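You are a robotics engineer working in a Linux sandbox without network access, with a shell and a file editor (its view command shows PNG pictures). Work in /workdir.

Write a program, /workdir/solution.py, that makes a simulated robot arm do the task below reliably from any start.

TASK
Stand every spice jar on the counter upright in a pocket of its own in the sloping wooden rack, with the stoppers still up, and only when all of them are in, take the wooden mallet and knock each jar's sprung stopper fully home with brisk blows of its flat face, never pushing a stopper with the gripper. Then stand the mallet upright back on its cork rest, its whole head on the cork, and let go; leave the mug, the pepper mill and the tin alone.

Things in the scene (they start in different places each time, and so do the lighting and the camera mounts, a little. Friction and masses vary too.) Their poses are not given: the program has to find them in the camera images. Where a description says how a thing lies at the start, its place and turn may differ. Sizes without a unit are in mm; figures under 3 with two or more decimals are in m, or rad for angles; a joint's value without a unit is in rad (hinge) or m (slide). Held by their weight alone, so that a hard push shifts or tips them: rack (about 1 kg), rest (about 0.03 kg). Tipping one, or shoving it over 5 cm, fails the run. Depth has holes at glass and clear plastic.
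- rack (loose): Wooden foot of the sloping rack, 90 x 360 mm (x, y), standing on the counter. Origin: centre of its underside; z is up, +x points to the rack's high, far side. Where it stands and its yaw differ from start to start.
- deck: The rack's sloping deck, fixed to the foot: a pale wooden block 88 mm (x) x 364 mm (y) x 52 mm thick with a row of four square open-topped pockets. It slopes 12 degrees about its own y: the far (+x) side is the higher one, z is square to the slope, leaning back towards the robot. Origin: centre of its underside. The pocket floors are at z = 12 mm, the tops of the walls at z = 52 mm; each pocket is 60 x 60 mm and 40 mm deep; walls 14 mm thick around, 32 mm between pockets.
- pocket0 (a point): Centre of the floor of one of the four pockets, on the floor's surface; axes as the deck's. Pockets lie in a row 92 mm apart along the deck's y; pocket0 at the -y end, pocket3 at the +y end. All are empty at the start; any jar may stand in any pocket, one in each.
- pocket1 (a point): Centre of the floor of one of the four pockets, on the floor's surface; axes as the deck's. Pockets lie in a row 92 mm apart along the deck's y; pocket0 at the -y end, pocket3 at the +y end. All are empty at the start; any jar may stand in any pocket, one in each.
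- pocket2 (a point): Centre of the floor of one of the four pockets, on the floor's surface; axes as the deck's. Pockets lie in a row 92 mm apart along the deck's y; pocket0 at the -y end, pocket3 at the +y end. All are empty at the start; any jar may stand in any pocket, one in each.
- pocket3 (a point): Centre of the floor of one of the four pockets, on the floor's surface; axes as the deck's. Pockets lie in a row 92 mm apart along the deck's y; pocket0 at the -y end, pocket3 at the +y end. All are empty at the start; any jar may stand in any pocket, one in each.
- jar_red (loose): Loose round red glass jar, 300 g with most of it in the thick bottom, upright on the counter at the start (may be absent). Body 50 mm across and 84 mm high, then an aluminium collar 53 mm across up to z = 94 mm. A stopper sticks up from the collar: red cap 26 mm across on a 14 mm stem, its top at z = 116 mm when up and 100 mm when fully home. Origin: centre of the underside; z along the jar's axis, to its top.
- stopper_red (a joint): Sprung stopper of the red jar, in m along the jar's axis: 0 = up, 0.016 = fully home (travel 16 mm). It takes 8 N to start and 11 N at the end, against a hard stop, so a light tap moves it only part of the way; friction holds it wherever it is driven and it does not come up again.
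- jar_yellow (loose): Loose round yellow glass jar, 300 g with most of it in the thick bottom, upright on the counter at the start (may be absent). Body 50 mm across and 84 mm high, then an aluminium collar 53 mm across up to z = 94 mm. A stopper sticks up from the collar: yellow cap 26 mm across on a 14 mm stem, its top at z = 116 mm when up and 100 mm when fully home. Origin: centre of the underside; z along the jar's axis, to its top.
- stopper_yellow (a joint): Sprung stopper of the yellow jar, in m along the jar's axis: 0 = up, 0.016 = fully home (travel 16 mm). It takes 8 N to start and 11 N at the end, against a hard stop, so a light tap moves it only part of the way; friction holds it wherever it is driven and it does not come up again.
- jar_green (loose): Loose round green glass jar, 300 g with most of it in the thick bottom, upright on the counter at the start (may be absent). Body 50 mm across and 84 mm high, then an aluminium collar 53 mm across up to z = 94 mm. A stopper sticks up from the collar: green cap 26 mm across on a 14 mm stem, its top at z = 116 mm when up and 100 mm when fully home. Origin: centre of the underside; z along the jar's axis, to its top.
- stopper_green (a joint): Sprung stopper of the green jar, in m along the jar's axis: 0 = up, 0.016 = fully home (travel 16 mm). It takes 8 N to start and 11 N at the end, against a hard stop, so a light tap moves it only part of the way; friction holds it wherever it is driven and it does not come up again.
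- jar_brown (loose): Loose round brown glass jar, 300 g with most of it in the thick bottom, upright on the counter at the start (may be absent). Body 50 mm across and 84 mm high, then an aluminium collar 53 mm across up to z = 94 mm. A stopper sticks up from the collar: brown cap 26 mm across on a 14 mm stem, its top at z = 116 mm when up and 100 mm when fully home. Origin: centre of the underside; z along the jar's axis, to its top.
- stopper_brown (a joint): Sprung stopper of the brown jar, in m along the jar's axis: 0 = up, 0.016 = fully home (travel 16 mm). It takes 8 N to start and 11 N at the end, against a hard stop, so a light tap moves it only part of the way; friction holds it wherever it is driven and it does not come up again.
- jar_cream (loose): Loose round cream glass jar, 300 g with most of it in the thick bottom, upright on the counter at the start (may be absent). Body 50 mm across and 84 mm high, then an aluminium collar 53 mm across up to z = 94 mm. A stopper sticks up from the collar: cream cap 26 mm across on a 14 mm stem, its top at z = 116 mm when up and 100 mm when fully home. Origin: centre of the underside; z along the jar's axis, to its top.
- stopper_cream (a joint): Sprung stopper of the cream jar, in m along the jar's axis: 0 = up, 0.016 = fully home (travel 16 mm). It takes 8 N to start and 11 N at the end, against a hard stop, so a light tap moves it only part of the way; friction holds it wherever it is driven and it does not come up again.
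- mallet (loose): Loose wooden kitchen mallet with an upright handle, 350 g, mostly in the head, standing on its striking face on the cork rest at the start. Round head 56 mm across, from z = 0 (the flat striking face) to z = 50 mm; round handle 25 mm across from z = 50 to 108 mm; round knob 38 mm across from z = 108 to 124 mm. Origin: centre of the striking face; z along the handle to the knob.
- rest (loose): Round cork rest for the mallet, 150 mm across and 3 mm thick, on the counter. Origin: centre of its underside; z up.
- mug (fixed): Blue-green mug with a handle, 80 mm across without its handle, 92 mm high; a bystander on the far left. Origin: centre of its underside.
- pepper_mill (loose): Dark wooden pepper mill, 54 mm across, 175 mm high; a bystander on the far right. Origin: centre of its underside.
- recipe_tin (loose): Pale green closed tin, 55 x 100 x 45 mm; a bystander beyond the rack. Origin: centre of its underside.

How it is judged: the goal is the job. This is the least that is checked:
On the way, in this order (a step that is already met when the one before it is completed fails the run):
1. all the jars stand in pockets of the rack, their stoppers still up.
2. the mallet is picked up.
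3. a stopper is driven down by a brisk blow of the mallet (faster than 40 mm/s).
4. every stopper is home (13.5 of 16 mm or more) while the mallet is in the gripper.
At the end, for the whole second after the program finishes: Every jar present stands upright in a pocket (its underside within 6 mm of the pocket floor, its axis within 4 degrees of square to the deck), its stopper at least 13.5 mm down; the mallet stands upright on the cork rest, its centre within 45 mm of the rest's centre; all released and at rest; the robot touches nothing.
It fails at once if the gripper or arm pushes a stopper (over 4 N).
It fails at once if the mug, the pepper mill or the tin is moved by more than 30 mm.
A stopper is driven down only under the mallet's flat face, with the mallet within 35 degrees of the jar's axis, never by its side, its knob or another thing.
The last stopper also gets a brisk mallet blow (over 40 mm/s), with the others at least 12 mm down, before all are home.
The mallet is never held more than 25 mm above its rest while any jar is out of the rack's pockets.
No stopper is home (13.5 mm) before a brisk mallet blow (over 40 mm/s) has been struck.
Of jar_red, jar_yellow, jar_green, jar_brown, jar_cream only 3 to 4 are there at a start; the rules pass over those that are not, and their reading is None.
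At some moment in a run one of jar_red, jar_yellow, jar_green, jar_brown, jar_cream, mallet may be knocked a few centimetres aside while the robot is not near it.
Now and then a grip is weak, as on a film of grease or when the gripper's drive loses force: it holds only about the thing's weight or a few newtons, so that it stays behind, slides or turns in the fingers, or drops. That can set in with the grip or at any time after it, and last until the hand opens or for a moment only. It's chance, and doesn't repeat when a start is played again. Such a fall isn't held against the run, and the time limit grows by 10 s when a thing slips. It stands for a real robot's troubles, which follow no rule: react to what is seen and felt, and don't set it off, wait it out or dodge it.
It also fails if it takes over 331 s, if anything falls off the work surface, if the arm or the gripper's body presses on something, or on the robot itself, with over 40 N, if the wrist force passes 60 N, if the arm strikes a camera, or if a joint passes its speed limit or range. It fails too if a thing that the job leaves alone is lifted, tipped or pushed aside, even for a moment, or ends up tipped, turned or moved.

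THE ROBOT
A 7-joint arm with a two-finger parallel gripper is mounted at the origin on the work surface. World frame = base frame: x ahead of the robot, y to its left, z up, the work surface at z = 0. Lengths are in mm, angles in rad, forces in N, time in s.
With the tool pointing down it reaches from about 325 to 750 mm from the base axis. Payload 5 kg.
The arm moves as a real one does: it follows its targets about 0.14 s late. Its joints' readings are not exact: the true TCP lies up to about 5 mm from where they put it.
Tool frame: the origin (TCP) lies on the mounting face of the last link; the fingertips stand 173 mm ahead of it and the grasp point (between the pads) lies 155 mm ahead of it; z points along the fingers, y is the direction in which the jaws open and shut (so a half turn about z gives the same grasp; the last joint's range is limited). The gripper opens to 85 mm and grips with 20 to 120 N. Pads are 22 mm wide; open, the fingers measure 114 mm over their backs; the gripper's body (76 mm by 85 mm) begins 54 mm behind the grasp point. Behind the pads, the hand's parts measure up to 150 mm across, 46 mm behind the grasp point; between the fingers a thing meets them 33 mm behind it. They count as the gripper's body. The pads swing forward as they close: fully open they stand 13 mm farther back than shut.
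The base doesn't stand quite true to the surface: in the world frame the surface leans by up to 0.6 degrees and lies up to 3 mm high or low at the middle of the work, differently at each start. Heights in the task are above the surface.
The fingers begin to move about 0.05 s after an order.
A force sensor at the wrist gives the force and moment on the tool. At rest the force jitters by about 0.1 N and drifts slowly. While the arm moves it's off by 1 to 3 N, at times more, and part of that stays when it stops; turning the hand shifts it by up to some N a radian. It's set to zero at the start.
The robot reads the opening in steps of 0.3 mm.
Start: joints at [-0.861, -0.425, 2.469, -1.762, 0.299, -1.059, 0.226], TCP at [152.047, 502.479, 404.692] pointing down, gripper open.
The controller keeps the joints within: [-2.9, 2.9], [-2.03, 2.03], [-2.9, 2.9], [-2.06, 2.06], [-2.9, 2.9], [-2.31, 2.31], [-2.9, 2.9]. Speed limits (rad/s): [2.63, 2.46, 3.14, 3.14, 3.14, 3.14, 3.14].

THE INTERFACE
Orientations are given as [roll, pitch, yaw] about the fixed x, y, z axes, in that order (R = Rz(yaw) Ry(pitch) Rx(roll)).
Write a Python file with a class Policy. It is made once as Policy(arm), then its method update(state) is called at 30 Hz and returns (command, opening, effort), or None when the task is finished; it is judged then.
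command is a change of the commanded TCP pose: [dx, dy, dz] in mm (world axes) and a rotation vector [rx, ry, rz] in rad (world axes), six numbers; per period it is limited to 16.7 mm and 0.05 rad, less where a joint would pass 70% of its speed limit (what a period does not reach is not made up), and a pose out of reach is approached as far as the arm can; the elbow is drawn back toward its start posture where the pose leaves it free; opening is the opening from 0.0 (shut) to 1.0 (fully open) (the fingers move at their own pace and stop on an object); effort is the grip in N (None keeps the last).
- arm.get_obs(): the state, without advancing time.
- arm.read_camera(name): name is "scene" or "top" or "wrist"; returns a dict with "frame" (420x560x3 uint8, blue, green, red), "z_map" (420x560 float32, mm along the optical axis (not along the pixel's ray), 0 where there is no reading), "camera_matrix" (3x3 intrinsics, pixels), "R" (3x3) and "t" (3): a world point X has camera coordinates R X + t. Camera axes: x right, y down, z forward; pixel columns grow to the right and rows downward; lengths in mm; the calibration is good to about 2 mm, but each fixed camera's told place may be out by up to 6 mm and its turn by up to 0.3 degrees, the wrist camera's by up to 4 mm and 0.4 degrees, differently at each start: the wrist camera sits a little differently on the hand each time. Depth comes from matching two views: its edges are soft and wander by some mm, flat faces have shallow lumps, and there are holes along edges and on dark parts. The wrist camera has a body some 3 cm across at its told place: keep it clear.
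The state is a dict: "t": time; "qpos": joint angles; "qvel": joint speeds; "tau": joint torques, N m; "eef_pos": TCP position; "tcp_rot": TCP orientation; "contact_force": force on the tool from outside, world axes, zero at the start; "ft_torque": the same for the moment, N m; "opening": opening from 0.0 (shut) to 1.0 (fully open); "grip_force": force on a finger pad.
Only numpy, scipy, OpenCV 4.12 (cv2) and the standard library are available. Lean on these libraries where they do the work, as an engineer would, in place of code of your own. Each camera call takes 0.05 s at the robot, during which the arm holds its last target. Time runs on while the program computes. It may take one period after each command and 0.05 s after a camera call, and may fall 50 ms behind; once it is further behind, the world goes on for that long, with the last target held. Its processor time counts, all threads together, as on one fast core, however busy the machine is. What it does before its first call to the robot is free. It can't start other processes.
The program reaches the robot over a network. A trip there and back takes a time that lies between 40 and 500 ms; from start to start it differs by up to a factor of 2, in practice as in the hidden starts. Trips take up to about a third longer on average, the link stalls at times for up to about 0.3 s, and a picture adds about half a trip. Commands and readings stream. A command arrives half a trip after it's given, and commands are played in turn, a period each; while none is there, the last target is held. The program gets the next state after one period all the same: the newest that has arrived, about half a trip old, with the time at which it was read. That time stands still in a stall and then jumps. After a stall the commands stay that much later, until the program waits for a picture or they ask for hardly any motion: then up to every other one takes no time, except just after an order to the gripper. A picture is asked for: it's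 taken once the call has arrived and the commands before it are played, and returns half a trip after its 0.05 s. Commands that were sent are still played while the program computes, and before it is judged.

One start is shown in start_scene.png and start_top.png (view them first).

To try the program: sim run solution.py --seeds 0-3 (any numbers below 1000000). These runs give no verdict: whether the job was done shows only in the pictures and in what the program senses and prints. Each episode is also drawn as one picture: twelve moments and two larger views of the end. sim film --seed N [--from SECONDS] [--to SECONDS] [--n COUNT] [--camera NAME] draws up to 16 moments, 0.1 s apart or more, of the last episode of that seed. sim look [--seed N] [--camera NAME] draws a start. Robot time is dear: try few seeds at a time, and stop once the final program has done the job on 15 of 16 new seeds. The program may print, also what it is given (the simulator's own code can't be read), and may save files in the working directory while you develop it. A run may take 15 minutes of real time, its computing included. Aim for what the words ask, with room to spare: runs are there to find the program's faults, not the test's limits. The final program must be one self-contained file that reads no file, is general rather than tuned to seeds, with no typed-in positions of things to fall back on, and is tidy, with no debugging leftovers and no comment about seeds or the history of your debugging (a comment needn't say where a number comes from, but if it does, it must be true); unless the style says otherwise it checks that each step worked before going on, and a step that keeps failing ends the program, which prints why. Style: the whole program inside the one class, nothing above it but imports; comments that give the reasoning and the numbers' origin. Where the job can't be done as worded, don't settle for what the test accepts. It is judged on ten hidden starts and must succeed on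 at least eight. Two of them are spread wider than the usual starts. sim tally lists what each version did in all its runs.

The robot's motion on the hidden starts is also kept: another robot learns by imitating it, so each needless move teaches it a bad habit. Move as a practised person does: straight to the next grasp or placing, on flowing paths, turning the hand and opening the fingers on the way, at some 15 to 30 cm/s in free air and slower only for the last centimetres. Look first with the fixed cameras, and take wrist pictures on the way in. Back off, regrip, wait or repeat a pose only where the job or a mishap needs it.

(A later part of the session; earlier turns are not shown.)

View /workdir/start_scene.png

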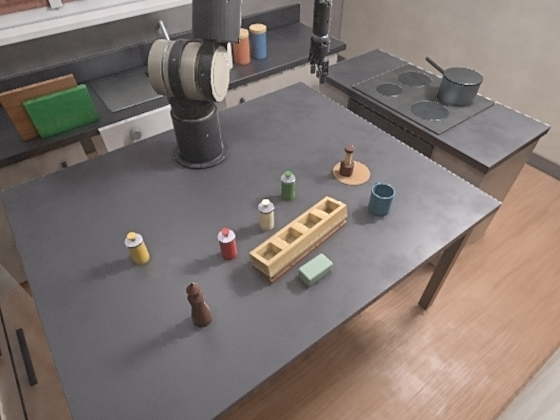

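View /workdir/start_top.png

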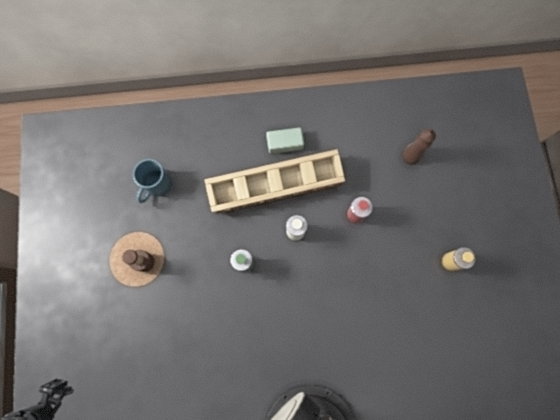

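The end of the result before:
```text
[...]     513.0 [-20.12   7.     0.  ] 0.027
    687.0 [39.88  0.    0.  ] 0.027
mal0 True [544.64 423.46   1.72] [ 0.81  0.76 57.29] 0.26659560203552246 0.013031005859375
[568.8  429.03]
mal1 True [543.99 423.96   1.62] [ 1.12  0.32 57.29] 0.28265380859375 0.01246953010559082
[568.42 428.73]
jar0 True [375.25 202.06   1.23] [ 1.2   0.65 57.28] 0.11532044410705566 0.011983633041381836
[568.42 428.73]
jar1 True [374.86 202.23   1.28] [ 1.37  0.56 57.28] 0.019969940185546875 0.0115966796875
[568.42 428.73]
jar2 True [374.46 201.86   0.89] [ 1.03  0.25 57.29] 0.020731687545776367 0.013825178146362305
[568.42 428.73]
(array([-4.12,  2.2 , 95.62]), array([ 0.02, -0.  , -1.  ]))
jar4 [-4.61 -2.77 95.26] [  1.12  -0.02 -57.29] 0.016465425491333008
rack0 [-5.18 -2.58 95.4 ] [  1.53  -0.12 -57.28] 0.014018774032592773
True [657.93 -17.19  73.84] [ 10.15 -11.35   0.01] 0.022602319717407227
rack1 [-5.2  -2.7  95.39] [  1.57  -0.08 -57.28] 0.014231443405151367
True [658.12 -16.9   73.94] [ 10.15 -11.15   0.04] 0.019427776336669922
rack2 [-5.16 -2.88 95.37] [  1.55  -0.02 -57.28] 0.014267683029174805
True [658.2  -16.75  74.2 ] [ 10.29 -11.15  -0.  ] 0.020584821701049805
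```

```bash
cd /workdir; python3 - <<'E'
s=open('solution.py').read()
s=s.replace('def _view(self, name):','def _view(self, name, steepest=0.04):').replace('step < 0.04 * depth','step < steepest * depth')
s=s.replace('x, y, z = self._view("wrist").own.T','x, y, z = self._view("wrist", steepest=0.2).own.T    # the pads are seen at a grazing angle')
s=s.replace("((y > self.state[\"opening\"] * self.JAW / 2 - 1.5) | (z < -45))","((y > min(self.state[\"opening\"] * self.JAW / 2 - 1.5, 35)) | (z < -45))")
s=s.replace("cost += 1.5 * np.abs(lean)","cost += (4 if standing else 0.5) * np.abs(lean)")
open('solution.py','w').write(s)
E
cat > dev/wrap.py <<'E'
import pickle,os,time,numpy as np
_ns={}
exec(open('/workdir/solution.py').read(),_ns)
Base=_ns['Policy']
class Spy:
    def __init__(s,arm,f):s.a=arm;s.f=f
    def get_obs(s):return s.a.get_obs()
    def read_camera(s,n):
        k=s.a.read_camera(n);pickle.dump(('pic',n,k,s.p.state),s.f);s.f.flush();return k
def where(g):
    n=[]
    while g is not None and hasattr(g,'gi_code'):n.append(g.gi_code.co_name.strip('_'));g=g.gi_yieldfrom
    return '/'.join(n[1:-1])
class Policy(Base):
    def __init__(s,arm):
        s.fn='/workdir/data/r%d_%d.pkl'%(time.time()%1e6,os.getpid());print(s.fn);s.f=open(s.fn,'wb');spy=Spy(arm,s.f);spy.p=s
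        np.set_printoptions(precision=1,suppress=True);super().__init__(spy)
    def update(s,st):
        r=super().update(st)
        pickle.dump(('st',where(s.steps),st,s.pos.copy(),s.rot.copy(),s.opening,s.effort),s.f);s.f.flush();return r
    def say(s,*a):print('%.1f'%s.state['t'],*a)
    def _measure_racked(s,j,v):
        r=super()._measure_racked(j,v);s.say('racked',j.pocket,r,round(j.sunk,2),(j.base-s._pocket_floor(j.pocket))@s.rack.rot,round(57.3*s._angle(j.axis,s.rack.rot[:,2]),1),'held',s.in_hand[0],s.in_hand[1]*57.3);return r
    def _measure_held(s,v):
        b=s.in_hand;super()._measure_held(v)
        if s.held is not s.mallet or b is s.in_hand:s.say('held',b[0],s.in_hand[0],round(57.3*s._angle(b[1],s.in_hand[1]),1),'NOFIT'*(b is s.in_hand))
    def _locate(s,t,v):
        b=t.base;r=super()._locate(t,v);s.say('locate',t.kind.name,r,t.base,t.base-b,t.axis*57.3);return r
E
cd dev; python3 - <<'E'
import cProfile,pstats
from off import *
for f in sorted(glob.glob('../data/s*.pkl')):
    d=pickle.load(open(f,'rb'));p=Policy(Arm(d));t=time.process_time();p._calibrate_wrist_camera();print(p.mount_error,time.process_time()-t)
cProfile.run('p._survey();p._view("wrist")','/tmp/p');pstats.Stats('/tmp/p').sort_stats('tottime').print_stats(8)
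E
cd ..; sim run dev/wrap.py --seeds 1
```

```text
[0.   1.01 0.  ] 0.05677221599999993
[0.   0.01 0.  ] 0.06066401399999988
[ 0.  -0.4  0. ] 0.06952395300000003
[ 0.   -3.05  0.  ] 0.06941655599999996
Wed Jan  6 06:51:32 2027    /tmp/p

         3514 function calls (3451 primitive calls) in 0.612 seconds

   Ordered by: internal time
   List reduced from 261 to 8 due to restriction <8>

   ncalls  tottime  percall  cumtime  percall filename:lineno(function)
        2    0.427    0.213    0.560    0.280 /workdir/solution.py:466(_view)
        1    0.009    0.009    0.024    0.024 /workdir/solution.py:610(_fit_rack)
        2    0.006    0.003    0.007    0.004 /workdir/solution.py:542(_wooden)
        1    0.006    0.006    0.006    0.006 /workdir/solution.py:595(_on_rack)
        1    0.006    0.006    0.052    0.052 /workdir/solution.py:553(_read_layout)
       28    0.005    0.000    0.005    0.000 /workdir/solution.py:633(misfit)
        6    0.005    0.001    0.005    0.001 {method 'nonzero' of 'numpy.ndarray' objects}


seed 1: ran (53.9 s, 0.72 s of it while the program computed)
  peaks (forces smoothed over 0.04 s; joint_speed as a share of its limit): {'wrist_N': 35.28, 'joint_speed': 0.54}
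  printed:
    /workdir/data/r218294_3592.pkl
    2.9 locate jar True [377.2 199.8   1.4] [  3.7 -13.2   1.4] [ 0.6  0.5 57.3]
    6.4 held [20.8  0.  88.6] [17.8 -0.6 89.9] 1.2 
    9.5 locate jar True [549.1 -39.9  -0.6] [ -1.9 -12.   -0.6] [ 1.   0.1 57.3]
    12.7 held [-1.6  0.  91. ] [-2.7 -0.  91.7] 0.5 
    16.9 locate jar True [ 403.  -345.2    1.1] [ -0.6 -10.    1.1] [ 1.1 -0.3 57.3]
    21.0 held [-1.7  0.  91. ] [-3.   0.2 91.8] 0.4 
    25.5 locate jar True [ 326.8 -398.9    1.4] [ 1.3 -4.2  1.4] [ 0.6 -0.3 57.3]
    The jar slipped at 26.6 s; fetching it again.
    27.9 locate jar True [ 324.7 -396.6    1.2] [ -5.7 -20.3   0. ] [ 1.1 -0.1 57.3]
    29.3 locate jar True [ 326.9 -395.1    1.5] [2.2 1.5 0.3] [ 0.7 -0.4 57.3]
    The jar slipped at 33.0 s; fetching it again.
    34.4 locate jar True [ 329.4 -396.2    1.3] [ -1.9 -21.9   0.2] [ 0.4 -0.5 57.3]
    35.4 locate jar True [ 328.8 -396.     1.5] [-0.6  0.2  0.2] [ 0.7 -0.3 57.3]
    The jar slipped at 39.0 s; fetching it again.
    40.4 locate jar True [ 331.2 -396.8    1.3] [ -4.  -24.3   0.1] [ 0.4 -0.8 57.3]
    41.4 locate jar True [ 331.4 -397.5    1.5] [ 0.1 -0.7  0.2] [ 0.7 -0.1 57.3]
    The jar slipped at 45.0 s; fetching it again.
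    46.4 locate jar True [ 333.1 -398.1    1.2] [ -5.  -26.1   0.1] [ 0.6 -0.3 57.3]
    47.5 locate jar True [ 333.1 -398.5    1.5] [-0.  -0.3  0.3] [ 0.6 -0.2 57.3]
    The jar slipped at 51.1 s; fetching it again.
    52.5 locate jar True [ 334.1 -399.5    1.1] [ -3.3 -24.6  -0.1] [ 0.6 -0.1 57.3]
    Giving up: a jar could not be brought into the rack
seed 1 drawn, picture: /workdir/pics/film_7_1.png
1 run
```

```bash
cd /workdir/dev; cat > tr.py <<'E'
import sys
from lib import *
from scipy.spatial.transform import Rotation as Ro
def pose(st):
    R=Ro.from_euler('xyz',st['tcp_rot']).as_matrix();return st['eef_pos']+155*R[:,2],R
if __name__=='__main__':
    import glob
    L,P=load(glob.glob('../data/r*'+sys.argv[1]+'*.pkl')[-1]);a=[float(x) for x in sys.argv[2:]]
    np.set_printoptions(precision=1)
    for tag,st,p,R,o,e in L:
        if any(x<=st['t']<=y for x,y in zip(a[::2],a[1::2])):
            print('%.2f'%st['t'],tag[-24:],p,pose(st)[0]-p,'F',st['contact_force'],'o %.0f %.1f g %.0f'%(o,st['opening']*85,st['grip_force']),'q4 %.2f'%st['qpos'][3])
E
python3 tr.py 3592 3.6 5.2 7.0 8.2 25.5 26.8 30 33.1
```

View /workdir/pics/film_7_1.png

```text
3.62 rack_jar/pick/follow [378.2 200.6 103.7] [ 0.5  0.5 24.3] F [ 0.3 -0.3 -1.1] o 74 74.0 g 0 q4 -1.90
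3.66 rack_jar/pick/follow [378.2 200.6 101.5] [ 0.5 -0.4 21. ] F [-0.2 -0.  -0.9] o 74 74.0 g 0 q4 -1.90
3.69 rack_jar/pick/follow [378.2 200.6  99.7] [ 0.4 -1.2 17.9] F [-0.6 -0.3 -1. ] o 74 74.0 g 0 q4 -1.90
3.73 rack_jar/pick/follow [378.2 200.6  98.1] [ 0.2 -1.8 15. ] F [ 0.5  0.4 -1. ] o 74 74.0 g 0 q4 -1.90
3.76 rack_jar/pick/follow [378.2 200.6  96.8] [ 0.  -2.2 12.5] F [ 0.3  0.2 -1. ] o 74 74.0 g 0 q4 -1.90
3.79 rack_jar/pick/follow [378.2 200.6  95.6] [-0.1 -2.3 10.4] F [ 0.3  0.1 -0.4] o 74 74.0 g 0 q4 -1.90
3.83 rack_jar/pick/follow [378.2 200.6  94.6] [-0.1 -2.3  8.8] F [ 0.  -0.1 -0.8] o 74 74.0 g 0 q4 -1.90
3.86 rack_jar/pick/follow [378.2 200.6  93.8] [-0.1 -2.   7.5] F [-0.2  0.1 -0.5] o 74 74.0 g 0 q4 -1.90
3.89 rack_jar/pick/follow [378.2 200.6  93.2] [ 0.  -1.5  6.5] F [-0.3 -0.1 -0.2] o 74 74.0 g 0 q4 -1.90
3.92 rack_jar/pick/follow [378.2 200.6  92.8] [ 0.  -0.9  5.6] F [-0.4  0.  -0.5] o 74 74.0 g 0 q4 -1.90
3.96 rack_jar/pick/follow [378.2 200.6  92.6] [ 0.1 -0.3  4.9] F [-0.4  0.2 -0.5] o 74 74.0 g 0 q4 -1.90
3.99 rack_jar/pick/follow [378.2 200.6  92.5] [0.2 0.3 4.2] F [-0.5  0.2 -0.1] o 74 74.0 g 0 q4 -1.90
4.03 rack_jar/pick/follow [378.2 200.6  92.4] [0.2 0.7 3.6] F [-0.7  0.2 -0.2] o 74 74.0 g 0 q4 -1.90
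4.06 ack_jar/pick/settle/wait [378.2 200.6  92.4] [0.2 1.1 3.1] F [ 0.1  0.4 -0. ] o 74 74.0 g 0 q4 -1.90
4.09 ack_jar/pick/settle/wait [378.2 200.6  92.4] [0.2 1.3 2.6] F [-0.1  0.4 -0.2] o 74 74.0 g 0 q4 -1.90
4.12 ack_jar/pick/settle/wait [378.2 200.6  92.4] [0.3 1.4 2.2] F [-0.2  0.1 -0.1] o 74 74.0 g 0 q4 -1.90
4.16 ack_jar/pick/settle/wait [378.2 200.6  92.4] [0.3 1.3 1.9] F [-0.1  0.2  0.1] o 74 74.0 g 0 q4 -1.90
4.19 ack_jar/pick/settle/wait [378.2 200.6  92.4] [0.3 1.2 1.6] F [-0.2  0.  -0. ] o 74 74.0 g 0 q4 -1.90
4.22 ack_jar/pick/settle/wait [378.2 200.6  92.4] [0.3 1.1 1.3] F [-0.  -0.  -0.3] o 74 74.0 g 0 q4 -1.90
4.26 ack_jar/pick/settle/wait [378.2 200.6  92.4] [0.3 1.  1.1] F [-0.1 -0.1 -0. ] o 74 74.0 g 0 q4 -1.90
4.29 rack_jar/pick/wait [378.2 200.6  92.4] [0.3 0.8 0.9] F [-0.1  0.2 -0. ] o 70 74.0 g 0 q4 -1.90
4.33 rack_jar/pick/wait [378.2 200.6  92.4] [0.2 0.8 0.8] F [-0.2  0.1 -0. ] o 66 74.0 g 0 q4 -1.90
4.36 rack_jar/pick/wait [378.2 200.6  92.4] [0.2 0.7 0.7] F [-0.1  0.2  0.1] o 62 74.0 g 0 q4 -1.90
4.39 rack_jar/pick/wait [378.2 200.6  92.4] [0.2 0.7 0.6] F [-0.3  0.2 -0.1] o 58 73.4 g 0 q4 -1.90
4.42 rack_jar/pick/wait [378.2 200.6  92.4] [0.1 0.6 0.5] F [-0.2 -0.  -0.1] o 56 70.1 g 0 q4 -1.90
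4.46 rack_jar/pick/wait [378.2 200.6  92.4] [0.1 0.6 0.4] F [-0.3  0.  -0.2] o 54 65.9 g 0 q4 -1.90
4.49 rack_jar/pick/wait [378.2 200.6  92.4] [0.  0.6 0.4] F [-0.2  0.2 -0.3] o 53 62.0 g 0 q4 -1.90
4.53 rack_jar/pick/wait [378.2 200.6  92.4] [0.  0.6 0.4] F [-0.   0.2 -0.2] o 51 58.1 g 0 q4 -1.90
4.56 rack_jar/pick/wait [378.2 200.6  92.4] [0.  0.6 0.4] F [-0.2  0.2 -0.2] o 49 55.7 g 0 q4 -1.90
4.59 rack_jar/pick/wait [378.2 200.6  92.4] [0.  0.6 0.3] F [-0.2  0.1 -0.3] o 47 53.9 g 0 q4 -1.90
4.62 rack_jar/pick/wait [378.2 200.6  92.4] [0.  0.5 0.3] F [-0.3  1.3  9.9] o 45 52.1 g 8 q4 -1.90
4.66 rack_jar/pick/wait [378.2 200.6  92.4] [0.  0.5 0.3] F [-0.1  2.6 21. ] o 44 51.8 g 18 q4 -1.90
4.69 t/put_down/travel/follow [378.2 200.6  92.6] [0.  0.5 0.1] F [-0.7  3.2 20.9] o 44 51.8 g 18 q4 -1.90
4.72 t/put_down/travel/follow [378.2 200.6  93. ] [ 0.   0.5 -0.3] F [-0.9  3.6 21. ] o 44 51.8 g 18 q4 -1.90
4.76 t/put_down/travel/follow [378.2 200.6  93.8] [ 0.   0.5 -1. ] F [-0.8  4.9 39.2] o 44 51.5 g 35 q4 -1.90
4.79 t/put_down/travel/follow [378.2 200.6  95.1] [ 0.1  0.5 -2.3] F [-1.4  5.  37. ] o 44 51.5 g 35 q4 -1.90
4.83 t/put_down/travel/follow [378.2 200.6  97.2] [ 0.1  0.5 -4.4] F [-1.8  4.7 33.9] o 44 51.2 g 35 q4 -1.90
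4.86 t/put_down/travel/follow [378.2 200.6 100. ] [ 0.1  0.5 -7.1] F [-2.5  4.2 28.5] o 44 51.2 g 37 q4 -1.90
4.89 t/put_down/travel/follow [378.2 200.6 103.7] [  0.1   0.5 -10.7] F [-1.   3.5 16.1] o 44 51.2 g 39 q4 -1.90
4.92 t/put_down/travel/follow [378.4 200.6 108. ] [ -0.1   0.4 -14.8] F [-0.4  0.1 -4.4] o 44 50.9 g 42 q4 -1.90
4.96 t/put_down/travel/follow [379.6 200.1 112.8] [ -1.4   0.6 -19. ] F [-0.4  0.  -4.1] o 44 50.9 g 42 q4 -1.90
4.99 t/put_down/travel/follow [382.5 199.2 117.4] [ -4.4   1.  -22.6] F [-0.3  0.1 -4. ] o 44 50.9 g 42 q4 -1.90
5.03 t/put_down/travel/follow [386.4 197.8 121.9] [ -8.6   1.6 -25.3] F [-0.3 -0.  -4.3] o 44 50.9 g 42 q4 -1.90
5.06 t/put_down/travel/follow [391.2 196.2 126.4] [-13.5   2.4 -27.1] F [-1.1  0.2 -4.4] o 44 50.9 g 42 q4 -1.90
5.09 t/put_down/travel/follow [396.8 194.3 130.8] [-19.    3.7 -28.2] F [-1.1 -0.2 -4.2] o 44 50.9 g 42 q4 -1.90
5.12 t/put_down/travel/follow [403.1 192.1 135.2] [-24.5   5.6 -28.5] F [-0.9 -0.8 -3.9] o 44 50.9 g 42 q4 -1.90
5.16 t/put_down/travel/follow [409.8 189.8 139.5] [-29.5   8.3 -28.1] F [-1.6 -0.9 -3.7] o 44 50.9 g 42 q4 -1.89
5.19 t/put_down/travel/follow [416.9 187.4 143.6] [-33.9  11.3 -27.2] F [-1.1  0.  -2.9] o 44 50.9 g 42 q4 -1.89
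7.01 n_pocket/put_down/follow [621.5 114.7 152.6] [-3.3 -1.2 18.4] F [-0.5 -0.7 -3.4] o 44 50.9 g 42 q4 -1.39
7.04 n_pocket/put_down/follow [622.1 114.9 149.6] [-3.4 -2.1 17.9] F [ 0.1 -0.2 -3.7] o 44 50.9 g 42 q4 -1.39
7.08 n_pocket/put_down/follow [622.6 115.  146.8] [-3.5 -2.3 17.3] F [-0.4 -0.2 -2.9] o 44 50.9 g 42 q4 -1.39
7.11 n_pocket/put_down/follow [623.2 115.1 144.1] [-3.6 -2.3 16.7] F [-0.6  0.6 -3.3] o 44 50.9 g 42 q4 -1.39
7.14 n_pocket/put_down/follow [623.7 115.2 141.6] [-3.6 -2.1 16.1] F [-0.4  0.5 -3.5] o 44 50.9 g 42 q4 -1.39
7.17 n_pocket/put_down/follow [624.1 115.2 139.4] [-3.5 -1.6 15.3] F [-0.8  0.4 -3.8] o 44 50.9 g 42 q4 -1.39
7.21 n_pocket/put_down/follow [624.5 115.3 137.5] [-3.3 -1.2 14.5] F [-0.7  0.  -3.9] o 44 50.9 g 42 q4 -1.39
7.24 n_pocket/put_down/follow [624.8 115.4 135.8] [-3.1 -0.8 13.5] F [-0.4 -0.2 -4.1] o 44 50.9 g 42 q4 -1.38
7.28 n_pocket/put_down/follow [625.1 115.4 134.3] [-2.8 -0.5 12.5] F [-0.1 -0.4 -3.9] o 44 50.9 g 42 q4 -1.38
7.31 n_pocket/put_down/follow [625.4 115.5 133. ] [-2.5 -0.2 11.4] F [-0.6 -0.1 -3.4] o 44 50.9 g 42 q4 -1.38
7.34 n_pocket/put_down/follow [625.6 115.5 131.8] [-2.3 -0.1 10.3] F [-0.7  0.1 -3.5] o 44 50.9 g 42 q4 -1.38
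7.38 n_pocket/put_down/follow [625.8 115.6 130.8] [-2.  -0.1  9.2] F [-0.6 -0.  -3.5] o 44 50.9 g 42 q4 -1.38
7.41 n_pocket/put_down/follow [625.9 115.6 129.9] [-1.8 -0.1  8.1] F [-0.5 -0.3 -3.5] o 44 50.9 g 42 q4 -1.38
7.44 n_pocket/put_down/follow [626.1 115.6 129.2] [-1.6 -0.2  7.1] F [-0.5  0.2 -3.4] o 44 50.9 g 42 q4 -1.38
7.47 n_pocket/put_down/follow [626.2 115.6 128.5] [-1.4 -0.2  6.3] F [-0.3  0.  -3.2] o 44 50.9 g 42 q4 -1.38
7.51 n_pocket/put_down/follow [626.3 115.7 127.9] [-1.2 -0.2  5.5] F [-0.5 -0.3 -3.3] o 44 50.9 g 42 q4 -1.38
7.54 n_pocket/put_down/follow [626.4 115.7 127.5] [-1.1 -0.   4.8] F [-0.6 -0.1 -3.5] o 44 50.9 g 42 q4 -1.38
7.58 n_pocket/put_down/follow [626.5 115.7 127.1] [-0.9  0.1  4.2] F [-0.5  0.1 -3.6] o 44 50.9 g 42 q4 -1.38
7.61 n_pocket/put_down/follow [626.5 115.7 126.9] [-0.8  0.2  3.5] F [-0.4  0.2 -3.8] o 44 50.9 g 42 q4 -1.38
7.64 n_pocket/put_down/follow [626.6 115.7 126.8] [-0.5  0.3  3. ] F [-0.4 -0.1 -3.5] o 44 50.9 g 42 q4 -1.38
7.67 n_pocket/put_down/follow [626.6 115.7 126.7] [-0.3  0.3  2.5] F [-0.1 -0.3 -3.6] o 44 50.9 g 42 q4 -1.38
7.71 n_pocket/put_down/follow [626.6 115.7 126.7] [-0.2  0.4  2. ] F [-0.1  0.1 -3.5] o 44 50.9 g 42 q4 -1.38
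7.74 ket/put_down/settle/wait [626.6 115.7 126.7] [-0.1  0.4  1.6] F [-0.2 -0.1 -3.1] o 44 50.9 g 42 q4 -1.38
7.78 ket/put_down/settle/wait [626.6 115.7 126.7] [-0.   0.5  1.3] F [-0.1  0.  -3.2] o 44 50.9 g 42 q4 -1.38
7.81 ket/put_down/settle/wait [626.6 115.7 126.7] [0.1 0.5 1.1] F [-0.2  0.2 -3.3] o 44 50.9 g 42 q4 -1.38
7.84 ket/put_down/settle/wait [626.6 115.7 126.7] [0.1 0.5 0.9] F [-0.3  0.3 -3.2] o 44 50.9 g 42 q4 -1.38
7.88 et/put_down/release/wait [626.6 115.7 126.7] [0.1 0.5 0.7] F [-0.1  0.1 -3.4] o 74 50.9 g 42 q4 -1.38
7.91 et/put_down/release/wait [626.6 115.7 126.7] [0.2 0.4 0.6] F [-0.2 -0.  -3.3] o 74 50.9 g 42 q4 -1.38
7.94 et/put_down/release/wait [626.6 115.7 126.7] [0.1 0.4 0.5] F [-0.1 -0.1 -3.2] o 74 50.9 g 42 q4 -1.38
7.97 et/put_down/release/wait [626.6 115.7 126.7] [0.1 0.3 0.3] F [-0.7 -0.2 -2.6] o 74 51.5 g 25 q4 -1.38
8.01 et/put_down/release/wait [626.6 115.7 126.7] [0.2 0.3 0.3] F [-0.3  0.1  0.4] o 74 55.7 g 0 q4 -1.38
8.04 r/approach/travel/follow [626.5 115.7 126.9] [0.2 0.3 0. ] F [-0.2 -0.1  0.3] o 74 60.5 g 0 q4 -1.38
8.07 r/approach/travel/follow [626.5 115.7 127.2] [ 0.3  0.2 -0.3] F [-0.2 -0.   0.2] o 74 65.3 g 0 q4 -1.38
8.11 r/approach/travel/follow [626.3 115.7 128. ] [ 0.5  0.3 -1. ] F [-0.1 -0.1  0.1] o 74 69.8 g 0 q4 -1.38
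8.14 r/approach/travel/follow [626.1 115.6 129.3] [ 0.7  0.4 -2.3] F [-0.1  0.   0.4] o 74 73.4 g 0 q4 -1.38
8.18 r/approach/travel/follow [625.7 115.5 131.3] [ 1.2  0.4 -4.3] F [-0.2  0.1  0.3] o 74 74.0 g 0 q4 -1.38
25.62 rack_jar/pick/follow [ 325.6 -394.8  165.6] [-4.1  7.5 -3.9] F [-0.2  0.8 -1.2] o 74 74.0 g 0 q4 -1.84
25.65 rack_jar/pick/follow [ 325.7 -395.   164.9] [-1.6  8.7 -0.8] F [-0.6  0.6 -0.4] o 74 74.0 g 0 q4 -1.84
25.68 rack_jar/pick/follow [ 325.9 -395.4  163.6] [0.7 9.8 3.2] F [ 0.3  0.3 -0.2] o 74 74.0 g 0 q4 -1.84
25.72 rack_jar/pick/follow [ 326.2 -396.   161.6] [ 2.5 10.7  7.9] F [ 0.  -0.3 -0. ] o 74 74.0 g 0 q4 -1.84
25.75 rack_jar/pick/follow [ 326.5 -396.7  158.8] [ 3.8 11.6 12.9] F [-0.1  0.4  0.3] o 74 74.0 g 0 q4 -1.84
25.78 rack_jar/pick/follow [ 326.9 -397.5  155.2] [ 4.5 12.5 18. ] F [-0.6  0.3  0.6] o 74 74.0 g 0 q4 -1.84
25.82 rack_jar/pick/follow [ 327.3 -398.3  150.7] [ 4.7 13.6 22.9] F [-0.7  0.5  0.9] o 74 74.0 g 0 q4 -1.84
25.85 rack_jar/pick/follow [ 327.7 -398.9  145.4] [ 4.7 14.5 27.6] F [-0.1  0.5  1. ] o 74 74.0 g 0 q4 -1.84
25.88 rack_jar/pick/follow [ 327.8 -399.3  139.6] [ 4.8 14.9 31.9] F [-0.3  0.5  0.7] o 74 74.0 g 0 q4 -1.84
25.92 rack_jar/pick/follow [ 327.9 -399.3  133.7] [ 4.8 15.  35.3] F [-0.1  0.2  1. ] o 74 74.0 g 0 q4 -1.84
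25.95 rack_jar/pick/follow [ 327.9 -399.3  127.8] [ 4.8 15.2 37.8] F [-0.1  0.4  1.4] o 74 74.0 g 0 q4 -1.84
25.98 rack_jar/pick/follow [ 327.9 -399.3  122.4] [ 4.8 15.5 39. ] F [-0.8  0.4  0.7] o 74 74.0 g 0 q4 -1.85
26.02 rack_jar/pick/follow [ 327.9 -399.3  117.7] [ 4.6 15.9 38.9] F [-0.5  0.1  1.1] o 74 74.0 g 0 q4 -1.85
26.05 rack_jar/pick/follow [ 327.9 -399.3  113.6] [ 4.5 16.6 37.7] F [0.7 0.1 1. ] o 74 74.0 g 0 q4 -1.85
26.08 rack_jar/pick/follow [ 327.9 -399.3  110.1] [ 4.2 17.3 35.6] F [0.9 0.6 0.4] o 74 74.0 g 0 q4 -1.86
26.12 rack_jar/pick/follow [ 327.9 -399.3  107.1] [ 3.8 18.2 32.9] F [-0.2  0.1 -0.4] o 74 74.0 g 0 q4 -1.86
26.15 rack_jar/pick/follow [ 327.9 -399.3  104.5] [ 3.3 19.  29.8] F [-0.1 -0.1 -0.5] o 74 74.0 g 0 q4 -1.86
26.18 rack_jar/pick/follow [ 327.9 -399.3  102.3] [ 2.7 19.8 26.7] F [-0.1  0.3 -0.4] o 74 74.0 g 0 q4 -1.87
26.22 rack_jar/pick/follow [ 327.9 -399.3  100.3] [ 2.  20.3 23.7] F [ 0.1  0.5 -0.4] o 74 74.0 g 0 q4 -1.87
26.25 rack_jar/pick/follow [ 327.9 -399.3   98.7] [ 1.4 20.8 20.9] F [ 0.3 -0.  -0.7] o 74 74.0 g 0 q4 -1.87
26.28 rack_jar/pick/follow [ 327.9 -399.3   97.2] [ 1.  21.1 18.4] F [-0.2  0.1 -0.7] o 74 74.0 g 0 q4 -1.88
26.32 rack_jar/pick/follow [ 327.9 -399.3   96. ] [ 0.8 21.3 16.3] F [ 0.2  0.6 -0.5] o 74 74.0 g 0 q4 -1.88
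26.35 rack_jar/pick/follow [ 327.9 -399.3   95. ] [ 0.7 21.6 14.5] F [-0.3 -0.1 -0.6] o 74 74.0 g 0 q4 -1.88
26.38 rack_jar/pick/follow [ 327.9 -399.3   94.1] [ 0.7 22.  13.1] F [-0.8  0.3 -0.4] o 74 74.0 g 0 q4 -1.88
26.42 rack_jar/pick/follow [ 327.9 -399.3   93.4] [ 0.9 22.5 11.9] F [-0.8  0.1 -0.5] o 74 74.0 g 0 q4 -1.88
26.45 rack_jar/pick/follow [ 327.9 -399.3   92.9] [ 1.3 22.8 10.9] F [-0.7  0.4 -0.4] o 74 74.0 g 0 q4 -1.88
26.48 rack_jar/pick/follow [ 327.9 -399.3   92.6] [ 1.7 23.1 10.2] F [-1.6  0.1  2.7] o 74 74.0 g 2 q4 -1.88
26.52 rack_jar/pick/follow [ 328.9 -387.7   97.4] [ 1.  11.6  4.8] F [-3.9 -0.1 20. ] o 74 74.0 g 10 q4 -1.88
26.55 rack_jar/pick/follow [ 329.9 -376.1  102.1] [ 0.2 -0.1 -0.3] F [-5.7  0.3 28.1] o 74 74.0 g 14 q4 -1.89
26.58 rack_jar/after_drop/wait [ 329.9 -376.1  102.1] [ 0.5 -0.1 -0.5] F [-6.2  0.7 32.8] o 74 74.0 g 17 q4 -1.89
26.62 rack_jar/after_drop/wait [ 329.9 -376.1  102.1] [ 0.5 -0.  -0.5] F [-4.7 -3.1 33.2] o 74 74.0 g 17 q4 -1.89
26.65 rack_jar/after_drop/wait [ 329.9 -376.1  102.1] [ 0.   1.1 -0.2] F [-0.9 -6.  21.1] o 74 74.0 g 11 q4 -1.89
26.68 rack_jar/after_drop/wait [ 329.9 -376.1  102.1] [-1.   4.5  0.6] F [-0.9 -2.5  4.7] o 74 74.0 g 2 q4 -1.90
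26.72 rack_jar/after_drop/wait [ 329.9 -376.1  102.1] [-1.5  9.6  2. ] F [-2.2  0.1 -0. ] o 74 74.0 g 0 q4 -1.91
26.75 rack_jar/after_drop/wait [ 329.9 -376.1  102.1] [-0.8 14.6  3.6] F [-2.1  1.   0.1] o 74 74.0 g 0 q4 -1.92
26.78 rop/search/travel/follow [ 329.9 -376.1  102.3] [ 1.1 18.7  5. ] F [-1.1  1.2  0.5] o 74 74.0 g 0 q4 -1.93
30.02 rack_jar/pick/follow [ 328.  -395.8  104.8] [ 3.4 27.3 32.6] F [ 0.4  0.8 -0.1] o 74 74.0 g 0 q4 -1.87
30.05 rack_jar/pick/follow [ 328.  -395.8  102.5] [ 3.2 27.4 29.6] F [-0.3  0.8  0.4] o 74 74.0 g 0 q4 -1.88
30.08 rack_jar/pick/follow [ 328.  -395.8  100.6] [ 2.8 27.4 26.7] F [ 0.1  0.7 -0.3] o 74 74.0 g 0 q4 -1.88
30.12 rack_jar/pick/follow [ 328.  -395.8   98.9] [ 2.4 27.2 24. ] F [-0.6  0.7 -0.3] o 74 74.0 g 0 q4 -1.88
30.15 rack_jar/pick/follow [ 328.  -395.8   97.5] [ 1.9 27.  21.5] F [-0.6  0.5 -0.1] o 74 74.0 g 0 q4 -1.88
30.18 rack_jar/pick/follow [ 328.  -395.8   96.2] [ 1.4 26.6 19.3] F [-0.8  1.  -0.5] o 74 74.0 g 0 q4 -1.88
30.22 rack_jar/pick/follow [ 328.  -395.8   95.1] [ 1.1 26.2 17.5] F [-0.3  0.8 -0.4] o 74 74.0 g 0 q4 -1.88
30.25 rack_jar/pick/follow [ 328.  -395.8   94.3] [ 0.8 26.  15.9] F [-0.7  1.   0.3] o 74 74.0 g 0 q4 -1.88
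30.28 rack_jar/pick/follow [ 328.  -395.8   93.6] [ 0.7 25.7 14.3] F [-0.3  0.4  0. ] o 74 74.0 g 0 q4 -1.89
30.32 rack_jar/pick/follow [ 328.  -395.8   93.1] [ 0.7 25.4 12.9] F [-0.1  0.4 -0.1] o 74 74.0 g 0 q4 -1.89
30.35 rack_jar/pick/follow [ 328.  -395.8   92.7] [ 0.6 25.4 11.6] F [0.2 0.3 0. ] o 74 74.0 g 0 q4 -1.89
30.38 rack_jar/pick/follow [ 328.  -395.8   92.6] [ 0.4 25.6 10.4] F [-0.1  0.9  0.2] o 74 74.0 g 0 q4 -1.89
30.42 rack_jar/pick/follow [ 328.  -395.8   92.5] [ 0.2 25.6  9.4] F [ 0.   0.9 -0.3] o 74 74.0 g 0 q4 -1.88
30.45 rack_jar/pick/follow [ 328.  -395.8   92.5] [-0.  25.5  8.4] F [ 0.   0.7 -0.1] o 74 74.0 g 0 q4 -1.88
30.48 ack_jar/pick/settle/wait [ 328.  -395.8   92.5] [-0.2 25.4  7.7] F [-0.1  0.8  0.1] o 74 74.0 g 0 q4 -1.88
30.52 ack_jar/pick/settle/wait [ 328.  -395.8   92.5] [-0.2 25.2  7.1] F [-0.3  0.4 -0. ] o 74 74.0 g 0 q4 -1.88
30.55 ack_jar/pick/settle/wait [ 328.  -395.8   92.5] [-0.2 25.1  6.6] F [-0.3  0.6  0.1] o 74 74.0 g 0 q4 -1.88
30.58 ack_jar/pick/settle/wait [ 328.  -395.8   92.5] [-0.2 25.1  6.3] F [-0.1  0.5  0.3] o 74 74.0 g 0 q4 -1.88
30.62 ack_jar/pick/settle/wait [ 328.  -395.8   92.5] [-0.  25.2  6.1] F [-0.2  0.4  0.3] o 74 74.0 g 0 q4 -1.88
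30.65 ack_jar/pick/settle/wait [ 328.  -395.8   92.5] [ 0.3 25.5  6. ] F [-0.3  0.7  0.4] o 74 74.0 g 0 q4 -1.88
30.68 ack_jar/pick/settle/wait [ 328.  -395.8   92.5] [ 0.6 25.7  6.2] F [-0.2  0.8  0.2] o 74 74.0 g 0 q4 -1.88
30.72 ack_jar/pick/settle/wait [ 328.  -395.8   92.5] [ 1.  25.8  6.4] F [-0.4  0.8  0.1] o 74 74.0 g 0 q4 -1.88
30.75 ack_jar/pick/settle/wait [ 328.  -395.8   92.5] [ 1.4 25.9  6.7] F [-0.6  0.6  0. ] o 74 74.0 g 0 q4 -1.88
30.78 ack_jar/pick/settle/wait [ 328.  -395.8   92.5] [ 1.8 26.   7. ] F [-0.6  0.6  0.5] o 74 74.0 g 0 q4 -1.88
30.82 ack_jar/pick/settle/wait [ 328.  -395.8   92.5] [ 2.1 26.1  7.2] F [-0.3  0.3  0.3] o 74 74.0 g 0 q4 -1.88
30.85 ack_jar/pick/settle/wait [ 328.  -395.8   92.5] [ 2.2 26.1  7.4] F [-0.4  0.4  0.3] o 74 74.0 g 0 q4 -1.88
30.88 ack_jar/pick/settle/wait [ 328.  -395.8   92.5] [ 2.3 26.1  7.5] F [-0.2  0.5  0.5] o 74 74.0 g 0 q4 -1.88
30.92 ack_jar/pick/settle/wait [ 328.  -395.8   92.5] [ 2.4 26.   7.5] F [-0.1  0.4  0.2] o 74 74.0 g 0 q4 -1.88
30.95 ack_jar/pick/settle/wait [ 328.  -395.8   92.5] [ 2.3 26.   7.5] F [-0.2  0.4  0.1] o 74 74.0 g 0 q4 -1.88
30.98 k_jar/pick/settle/follow [ 330.2 -369.8   99.9] [0.  0.1 0. ] F [-0.1  0.3  0.2] o 74 74.0 g 0 q4 -1.88
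31.02 k_jar/pick/settle/follow [ 330.2 -370.2   99.8] [-0.1  0.4  0. ] F [-0.3  0.4  0.1] o 74 74.0 g 0 q4 -1.88
31.05 k_jar/pick/settle/follow [ 330.1 -370.9   99.6] [-0.1  1.1  0.1] F [-0.3  0.6 -0. ] o 74 74.0 g 0 q4 -1.88
31.08 k_jar/pick/settle/follow [ 330.  -372.1   99.2] [-0.1  2.3  0.3] F [-0.2  0.5  0. ] o 74 74.0 g 0 q4 -1.88
31.12 k_jar/pick/settle/follow [ 329.8 -374.    98.7] [0.1 4.3 0.8] F [-0.5  0.2 -0.1] o 74 74.0 g 0 q4 -1.88
31.15 k_jar/pick/settle/follow [ 329.6 -376.5   98. ] [0.9 7.4 1.5] F [-1.1  0.1 -0.4] o 74 74.0 g 0 q4 -1.88
31.18 k_jar/pick/settle/follow [ 329.4 -379.3   97.2] [ 2.6 11.5  2.7] F [-0.   1.4 -0.2] o 74 74.0 g 0 q4 -1.88
31.22 k_jar/pick/settle/follow [ 329.1 -382.3   96.3] [ 4.  15.   4.2] F [0.4 1.9 0.5] o 74 74.0 g 0 q4 -1.88
31.25 k_jar/pick/settle/follow [ 328.9 -385.4   95.5] [ 4.1 16.6  5.6] F [0.5 1.5 0.9] o 74 74.0 g 0 q4 -1.88
31.28 k_jar/pick/settle/follow [ 328.6 -388.3   94.6] [ 3.  17.1  6.5] F [0.2 0.4 1.1] o 74 74.0 g 0 q4 -1.87
31.32 k_jar/pick/settle/follow [ 328.4 -390.8   93.9] [ 1.4 17.5  6.4] F [-0.6  0.1  0.8] o 74 74.0 g 0 q4 -1.87
31.35 k_jar/pick/settle/follow [ 328.2 -392.9   93.3] [ 0.1 18.4  5.6] F [-0.8 -0.1  0.8] o 74 74.0 g 0 q4 -1.87
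31.38 k_jar/pick/settle/follow [ 328.1 -394.3   92.9] [-0.7 19.7  4.3] F [-1.   0.2  0.4] o 74 74.0 g 0 q4 -1.87
31.42 k_jar/pick/settle/follow [ 328.  -395.2   92.7] [-0.7 20.8  3.1] F [-0.4  0.4  0.2] o 74 74.0 g 0 q4 -1.87
31.45 k_jar/pick/settle/follow [ 328.  -395.6   92.5] [-0.4 21.6  2.4] F [-0.8  0.4 -0.2] o 74 74.0 g 0 q4 -1.87
31.48 k_jar/pick/settle/follow [ 328.  -395.7   92.5] [ 0.2 22.1  2.2] F [-0.4  0.8 -0.1] o 74 74.0 g 0 q4 -1.87
31.52 k_jar/pick/settle/follow [ 328.  -395.8   92.5] [ 0.9 22.5  2.5] F [-0.5  0.7  0.1] o 74 74.0 g 0 q4 -1.88
31.55 ack_jar/pick/settle/wait [ 328.  -395.8   92.5] [ 1.8 22.8  3. ] F [-0.4  0.7  0.1] o 74 74.0 g 0 q4 -1.88
31.58 ack_jar/pick/settle/wait [ 328.  -395.8   92.5] [ 2.8 22.9  3.6] F [-0.3  0.6 -0.1] o 74 74.0 g 0 q4 -1.88
31.62 ack_jar/pick/settle/wait [ 328.  -395.8   92.5] [ 3.8 22.9  4.3] F [-0.3  0.8 -0.2] o 74 74.0 g 0 q4 -1.88
31.65 ack_jar/pick/settle/wait [ 328.  -395.8   92.5] [ 4.5 22.8  4.9] F [-0.3  0.5  0.2] o 74 74.0 g 0 q4 -1.88
31.68 ack_jar/pick/settle/wait [ 328.  -395.8   92.5] [ 5.  22.8  5.4] F [-0.3  0.5 -0. ] o 74 74.0 g 0 q4 -1.88
31.72 ack_jar/pick/settle/wait [ 328.  -395.8   92.5] [ 5.3 22.6  5.7] F [-0.5  0.5  0.3] o 74 74.0 g 0 q4 -1.88
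31.75 rack_jar/pick/wait [ 328.  -395.8   92.5] [ 5.4 22.6  5.8] F [-0.4  0.4  0.2] o 70 74.0 g 0 q4 -1.88
31.78 rack_jar/pick/wait [ 328.  -395.8   92.5] [ 5.3 22.4  5.8] F [-0.3  0.7  0.2] o 66 74.0 g 0 q4 -1.88
31.82 rack_jar/pick/wait [ 328.  -395.8   92.5] [ 5.2 22.3  5.6] F [-0.6  0.6  0.4] o 62 74.0 g 0 q4 -1.88
31.85 rack_jar/pick/wait [ 328.  -395.8   92.5] [ 4.9 22.2  5.4] F [-0.5  0.6  0.2] o 58 73.4 g 0 q4 -1.88
31.88 rack_jar/pick/wait [ 328.  -395.8   92.5] [ 4.6 22.1  5.1] F [-0.5  0.4 -0. ] o 56 70.1 g 0 q4 -1.88
31.92 rack_jar/pick/wait [ 328.  -395.8   92.5] [ 4.3 22.   4.8] F [-0.2  0.6 -0.2] o 54 65.9 g 0 q4 -1.88
31.95 rack_jar/pick/wait [ 328.  -395.8   92.5] [ 4.  21.9  4.6] F [-0.5  0.7 -0.1] o 53 62.0 g 0 q4 -1.88
31.98 rack_jar/pick/wait [ 328.  -395.8   92.5] [ 3.8 21.9  4.4] F [-0.3  0.7 -0.1] o 51 58.1 g 0 q4 -1.88
32.02 rack_jar/pick/wait [ 328.  -395.8   92.5] [ 3.5 21.8  4.2] F [-0.4  0.6 -0. ] o 49 55.7 g 0 q4 -1.88
32.05 rack_jar/pick/wait [ 328.  -395.8   92.5] [ 3.4 21.7  4.2] F [-0.3  0.5  0. ] o 47 53.9 g 0 q4 -1.88
32.08 rack_jar/pick/wait [ 328.  -395.8   92.5] [ 3.3 21.7  4.2] F [-0.3  0.5 -0.1] o 45 52.1 g 0 q4 -1.88
32.12 rack_jar/pick/wait [ 328.  -395.8   92.5] [ 3.3 21.7  4.2] F [-0.3  0.5 -0.1] o 44 50.3 g 0 q4 -1.88
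32.15 rack_jar/pick/wait [ 328.  -395.8   92.5] [ 3.3 21.6  4.2] F [-0.8  0.5  0.5] o 44 48.5 g 0 q4 -1.88
32.18 rack_jar/pick/wait [ 328.  -395.8   92.5] [ 3.3 21.6  4.2] F [-0.4  0.6  0.2] o 44 46.7 g 0 q4 -1.88
32.22 rack_jar/pick/wait [ 328.  -395.8   92.5] [ 3.3 21.6  4.2] F [-1.1  0.6  1.1] o 44 44.9 g 1 q4 -1.88
32.25 rack_jar/pick/wait [ 328.  -395.8   92.5] [ 3.3 21.6  4.2] F [-0.3  0.3  6.7] o 44 43.7 g 6 q4 -1.88
32.28 rack_jar/pick/wait [ 328.  -395.8   92.5] [ 3.3 21.5  4.3] F [-0.1  1.3  6.4] o 44 43.7 g 7 q4 -1.88
32.32 rack_jar/pick/wait [ 328.  -395.8   92.5] [ 3.2 21.5  4.3] F [-0.2  1.7  6. ] o 44 43.7 g 7 q4 -1.88
32.35 rack_jar/pick/wait [ 328.  -395.8   92.5] [ 3.3 21.4  4.3] F [-0.   2.   5.8] o 44 43.7 g 7 q4 -1.88
32.38 rack_jar/pick/wait [ 328.  -395.8   92.5] [ 3.2 21.4  4.3] F [0.  2.  5.7] o 44 43.7 g 7 q4 -1.88
32.42 rack_jar/pick/wait [ 328.  -395.8   92.5] [ 3.2 21.5  4.3] F [-0.   2.   5.8] o 44 43.7 g 7 q4 -1.88
32.45 rack_jar/pick/wait [ 328.  -395.8   92.5] [ 3.2 21.4  4.3] F [-0.   2.   5.7] o 44 43.7 g 7 q4 -1.88
32.48 rack_jar/pick/wait [ 328.  -395.8   92.5] [ 3.2 21.4  4.3] F [0.  2.  5.7] o 44 43.7 g 7 q4 -1.88
32.52 rack_jar/pick/wait [ 328.  -395.8   92.5] [ 3.3 21.5  4.3] F [-0.1  2.   5.7] o 44 43.7 g 7 q4 -1.88
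32.55 rack_jar/pick/wait [ 328.  -395.8   92.5] [ 3.2 21.5  4.3] F [-0.1  2.   5.8] o 44 43.7 g 7 q4 -1.88
32.58 rack_jar/pick/wait [ 328.  -395.8   92.5] [ 3.3 21.5  4.3] F [-0.1  2.1  5.9] o 44 43.7 g 7 q4 -1.88
32.62 rack_jar/pick/wait [ 328.  -395.8   92.5] [ 3.3 21.5  4.3] F [-0.1  2.1  5.6] o 44 43.7 g 7 q4 -1.88
32.65 rack_jar/pick/wait [ 328.  -395.8   92.5] [ 3.3 21.4  4.3] F [-0.   2.   5.8] o 44 43.7 g 7 q4 -1.88
32.68 rack_jar/pick/wait [ 328.  -395.8   92.5] [ 3.3 21.5  4.3] F [-0.1  2.   5.6] o 44 43.7 g 7 q4 -1.88
32.72 rack_jar/pick/wait [ 328.  -395.8   92.5] [ 3.3 21.5  4.3] F [-0.1  2.1  5.8] o 44 43.7 g 7 q4 -1.88
32.75 rack_jar/pick/wait [ 328.  -395.8   92.5] [ 3.3 21.4  4.3] F [-0.1  1.9  5.8] o 44 43.7 g 7 q4 -1.88
32.78 rack_jar/pick/wait [ 328.  -395.8   92.5] [ 3.3 21.4  4.3] F [-0.1  2.   5.7] o 44 43.7 g 7 q4 -1.88
32.82 rack_jar/pick/wait [ 328.  -395.8   92.5] [ 3.3 21.4  4.3] F [0.1 2.1 5.8] o 44 43.7 g 7 q4 -1.88
32.85 rack_jar/pick/wait [ 328.  -395.8   92.5] [ 3.3 21.5  4.3] F [-0.1  1.9  5.8] o 44 43.7 g 7 q4 -1.88
32.88 rack_jar/pick/wait [ 328.  -395.8   92.5] [ 3.3 21.4  4.3] F [-0.1  2.   5.8] o 44 43.7 g 7 q4 -1.88
32.92 rack_jar/pick/wait [ 328.  -395.8   92.5] [ 3.3 21.4  4.3] F [-0.   1.9  5.8] o 44 43.7 g 7 q4 -1.88
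32.95 rack_jar/pick/wait [ 328.  -395.8   92.5] [ 3.3 21.4  4.3] F [-0.1  2.   5.9] o 44 43.7 g 7 q4 -1.88
32.98 t/put_down/travel/follow [ 328.  -395.8   92.8] [ 3.3 21.4  4.1] F [0.1 1.9 5.8] o 44 43.7 g 7 q4 -1.88
33.02 rack_jar/after_drop/wait [ 328.  -395.8   92.8] [ 3.2 21.4  4.1] F [-0.   1.8  5.9] o 74 43.7 g 7 q4 -1.88
33.05 rack_jar/after_drop/wait [ 328.  -395.8   92.8] [ 3.3 21.4  4.1] F [0.1 1.9 5.8] o 74 43.7 g 7 q4 -1.88
33.08 rack_jar/after_drop/wait [ 328.  -395.8   92.8] [ 3.3 21.5  4.1] F [-0.1  2.   5.8] o 74 43.7 g 7 q4 -1.88
```

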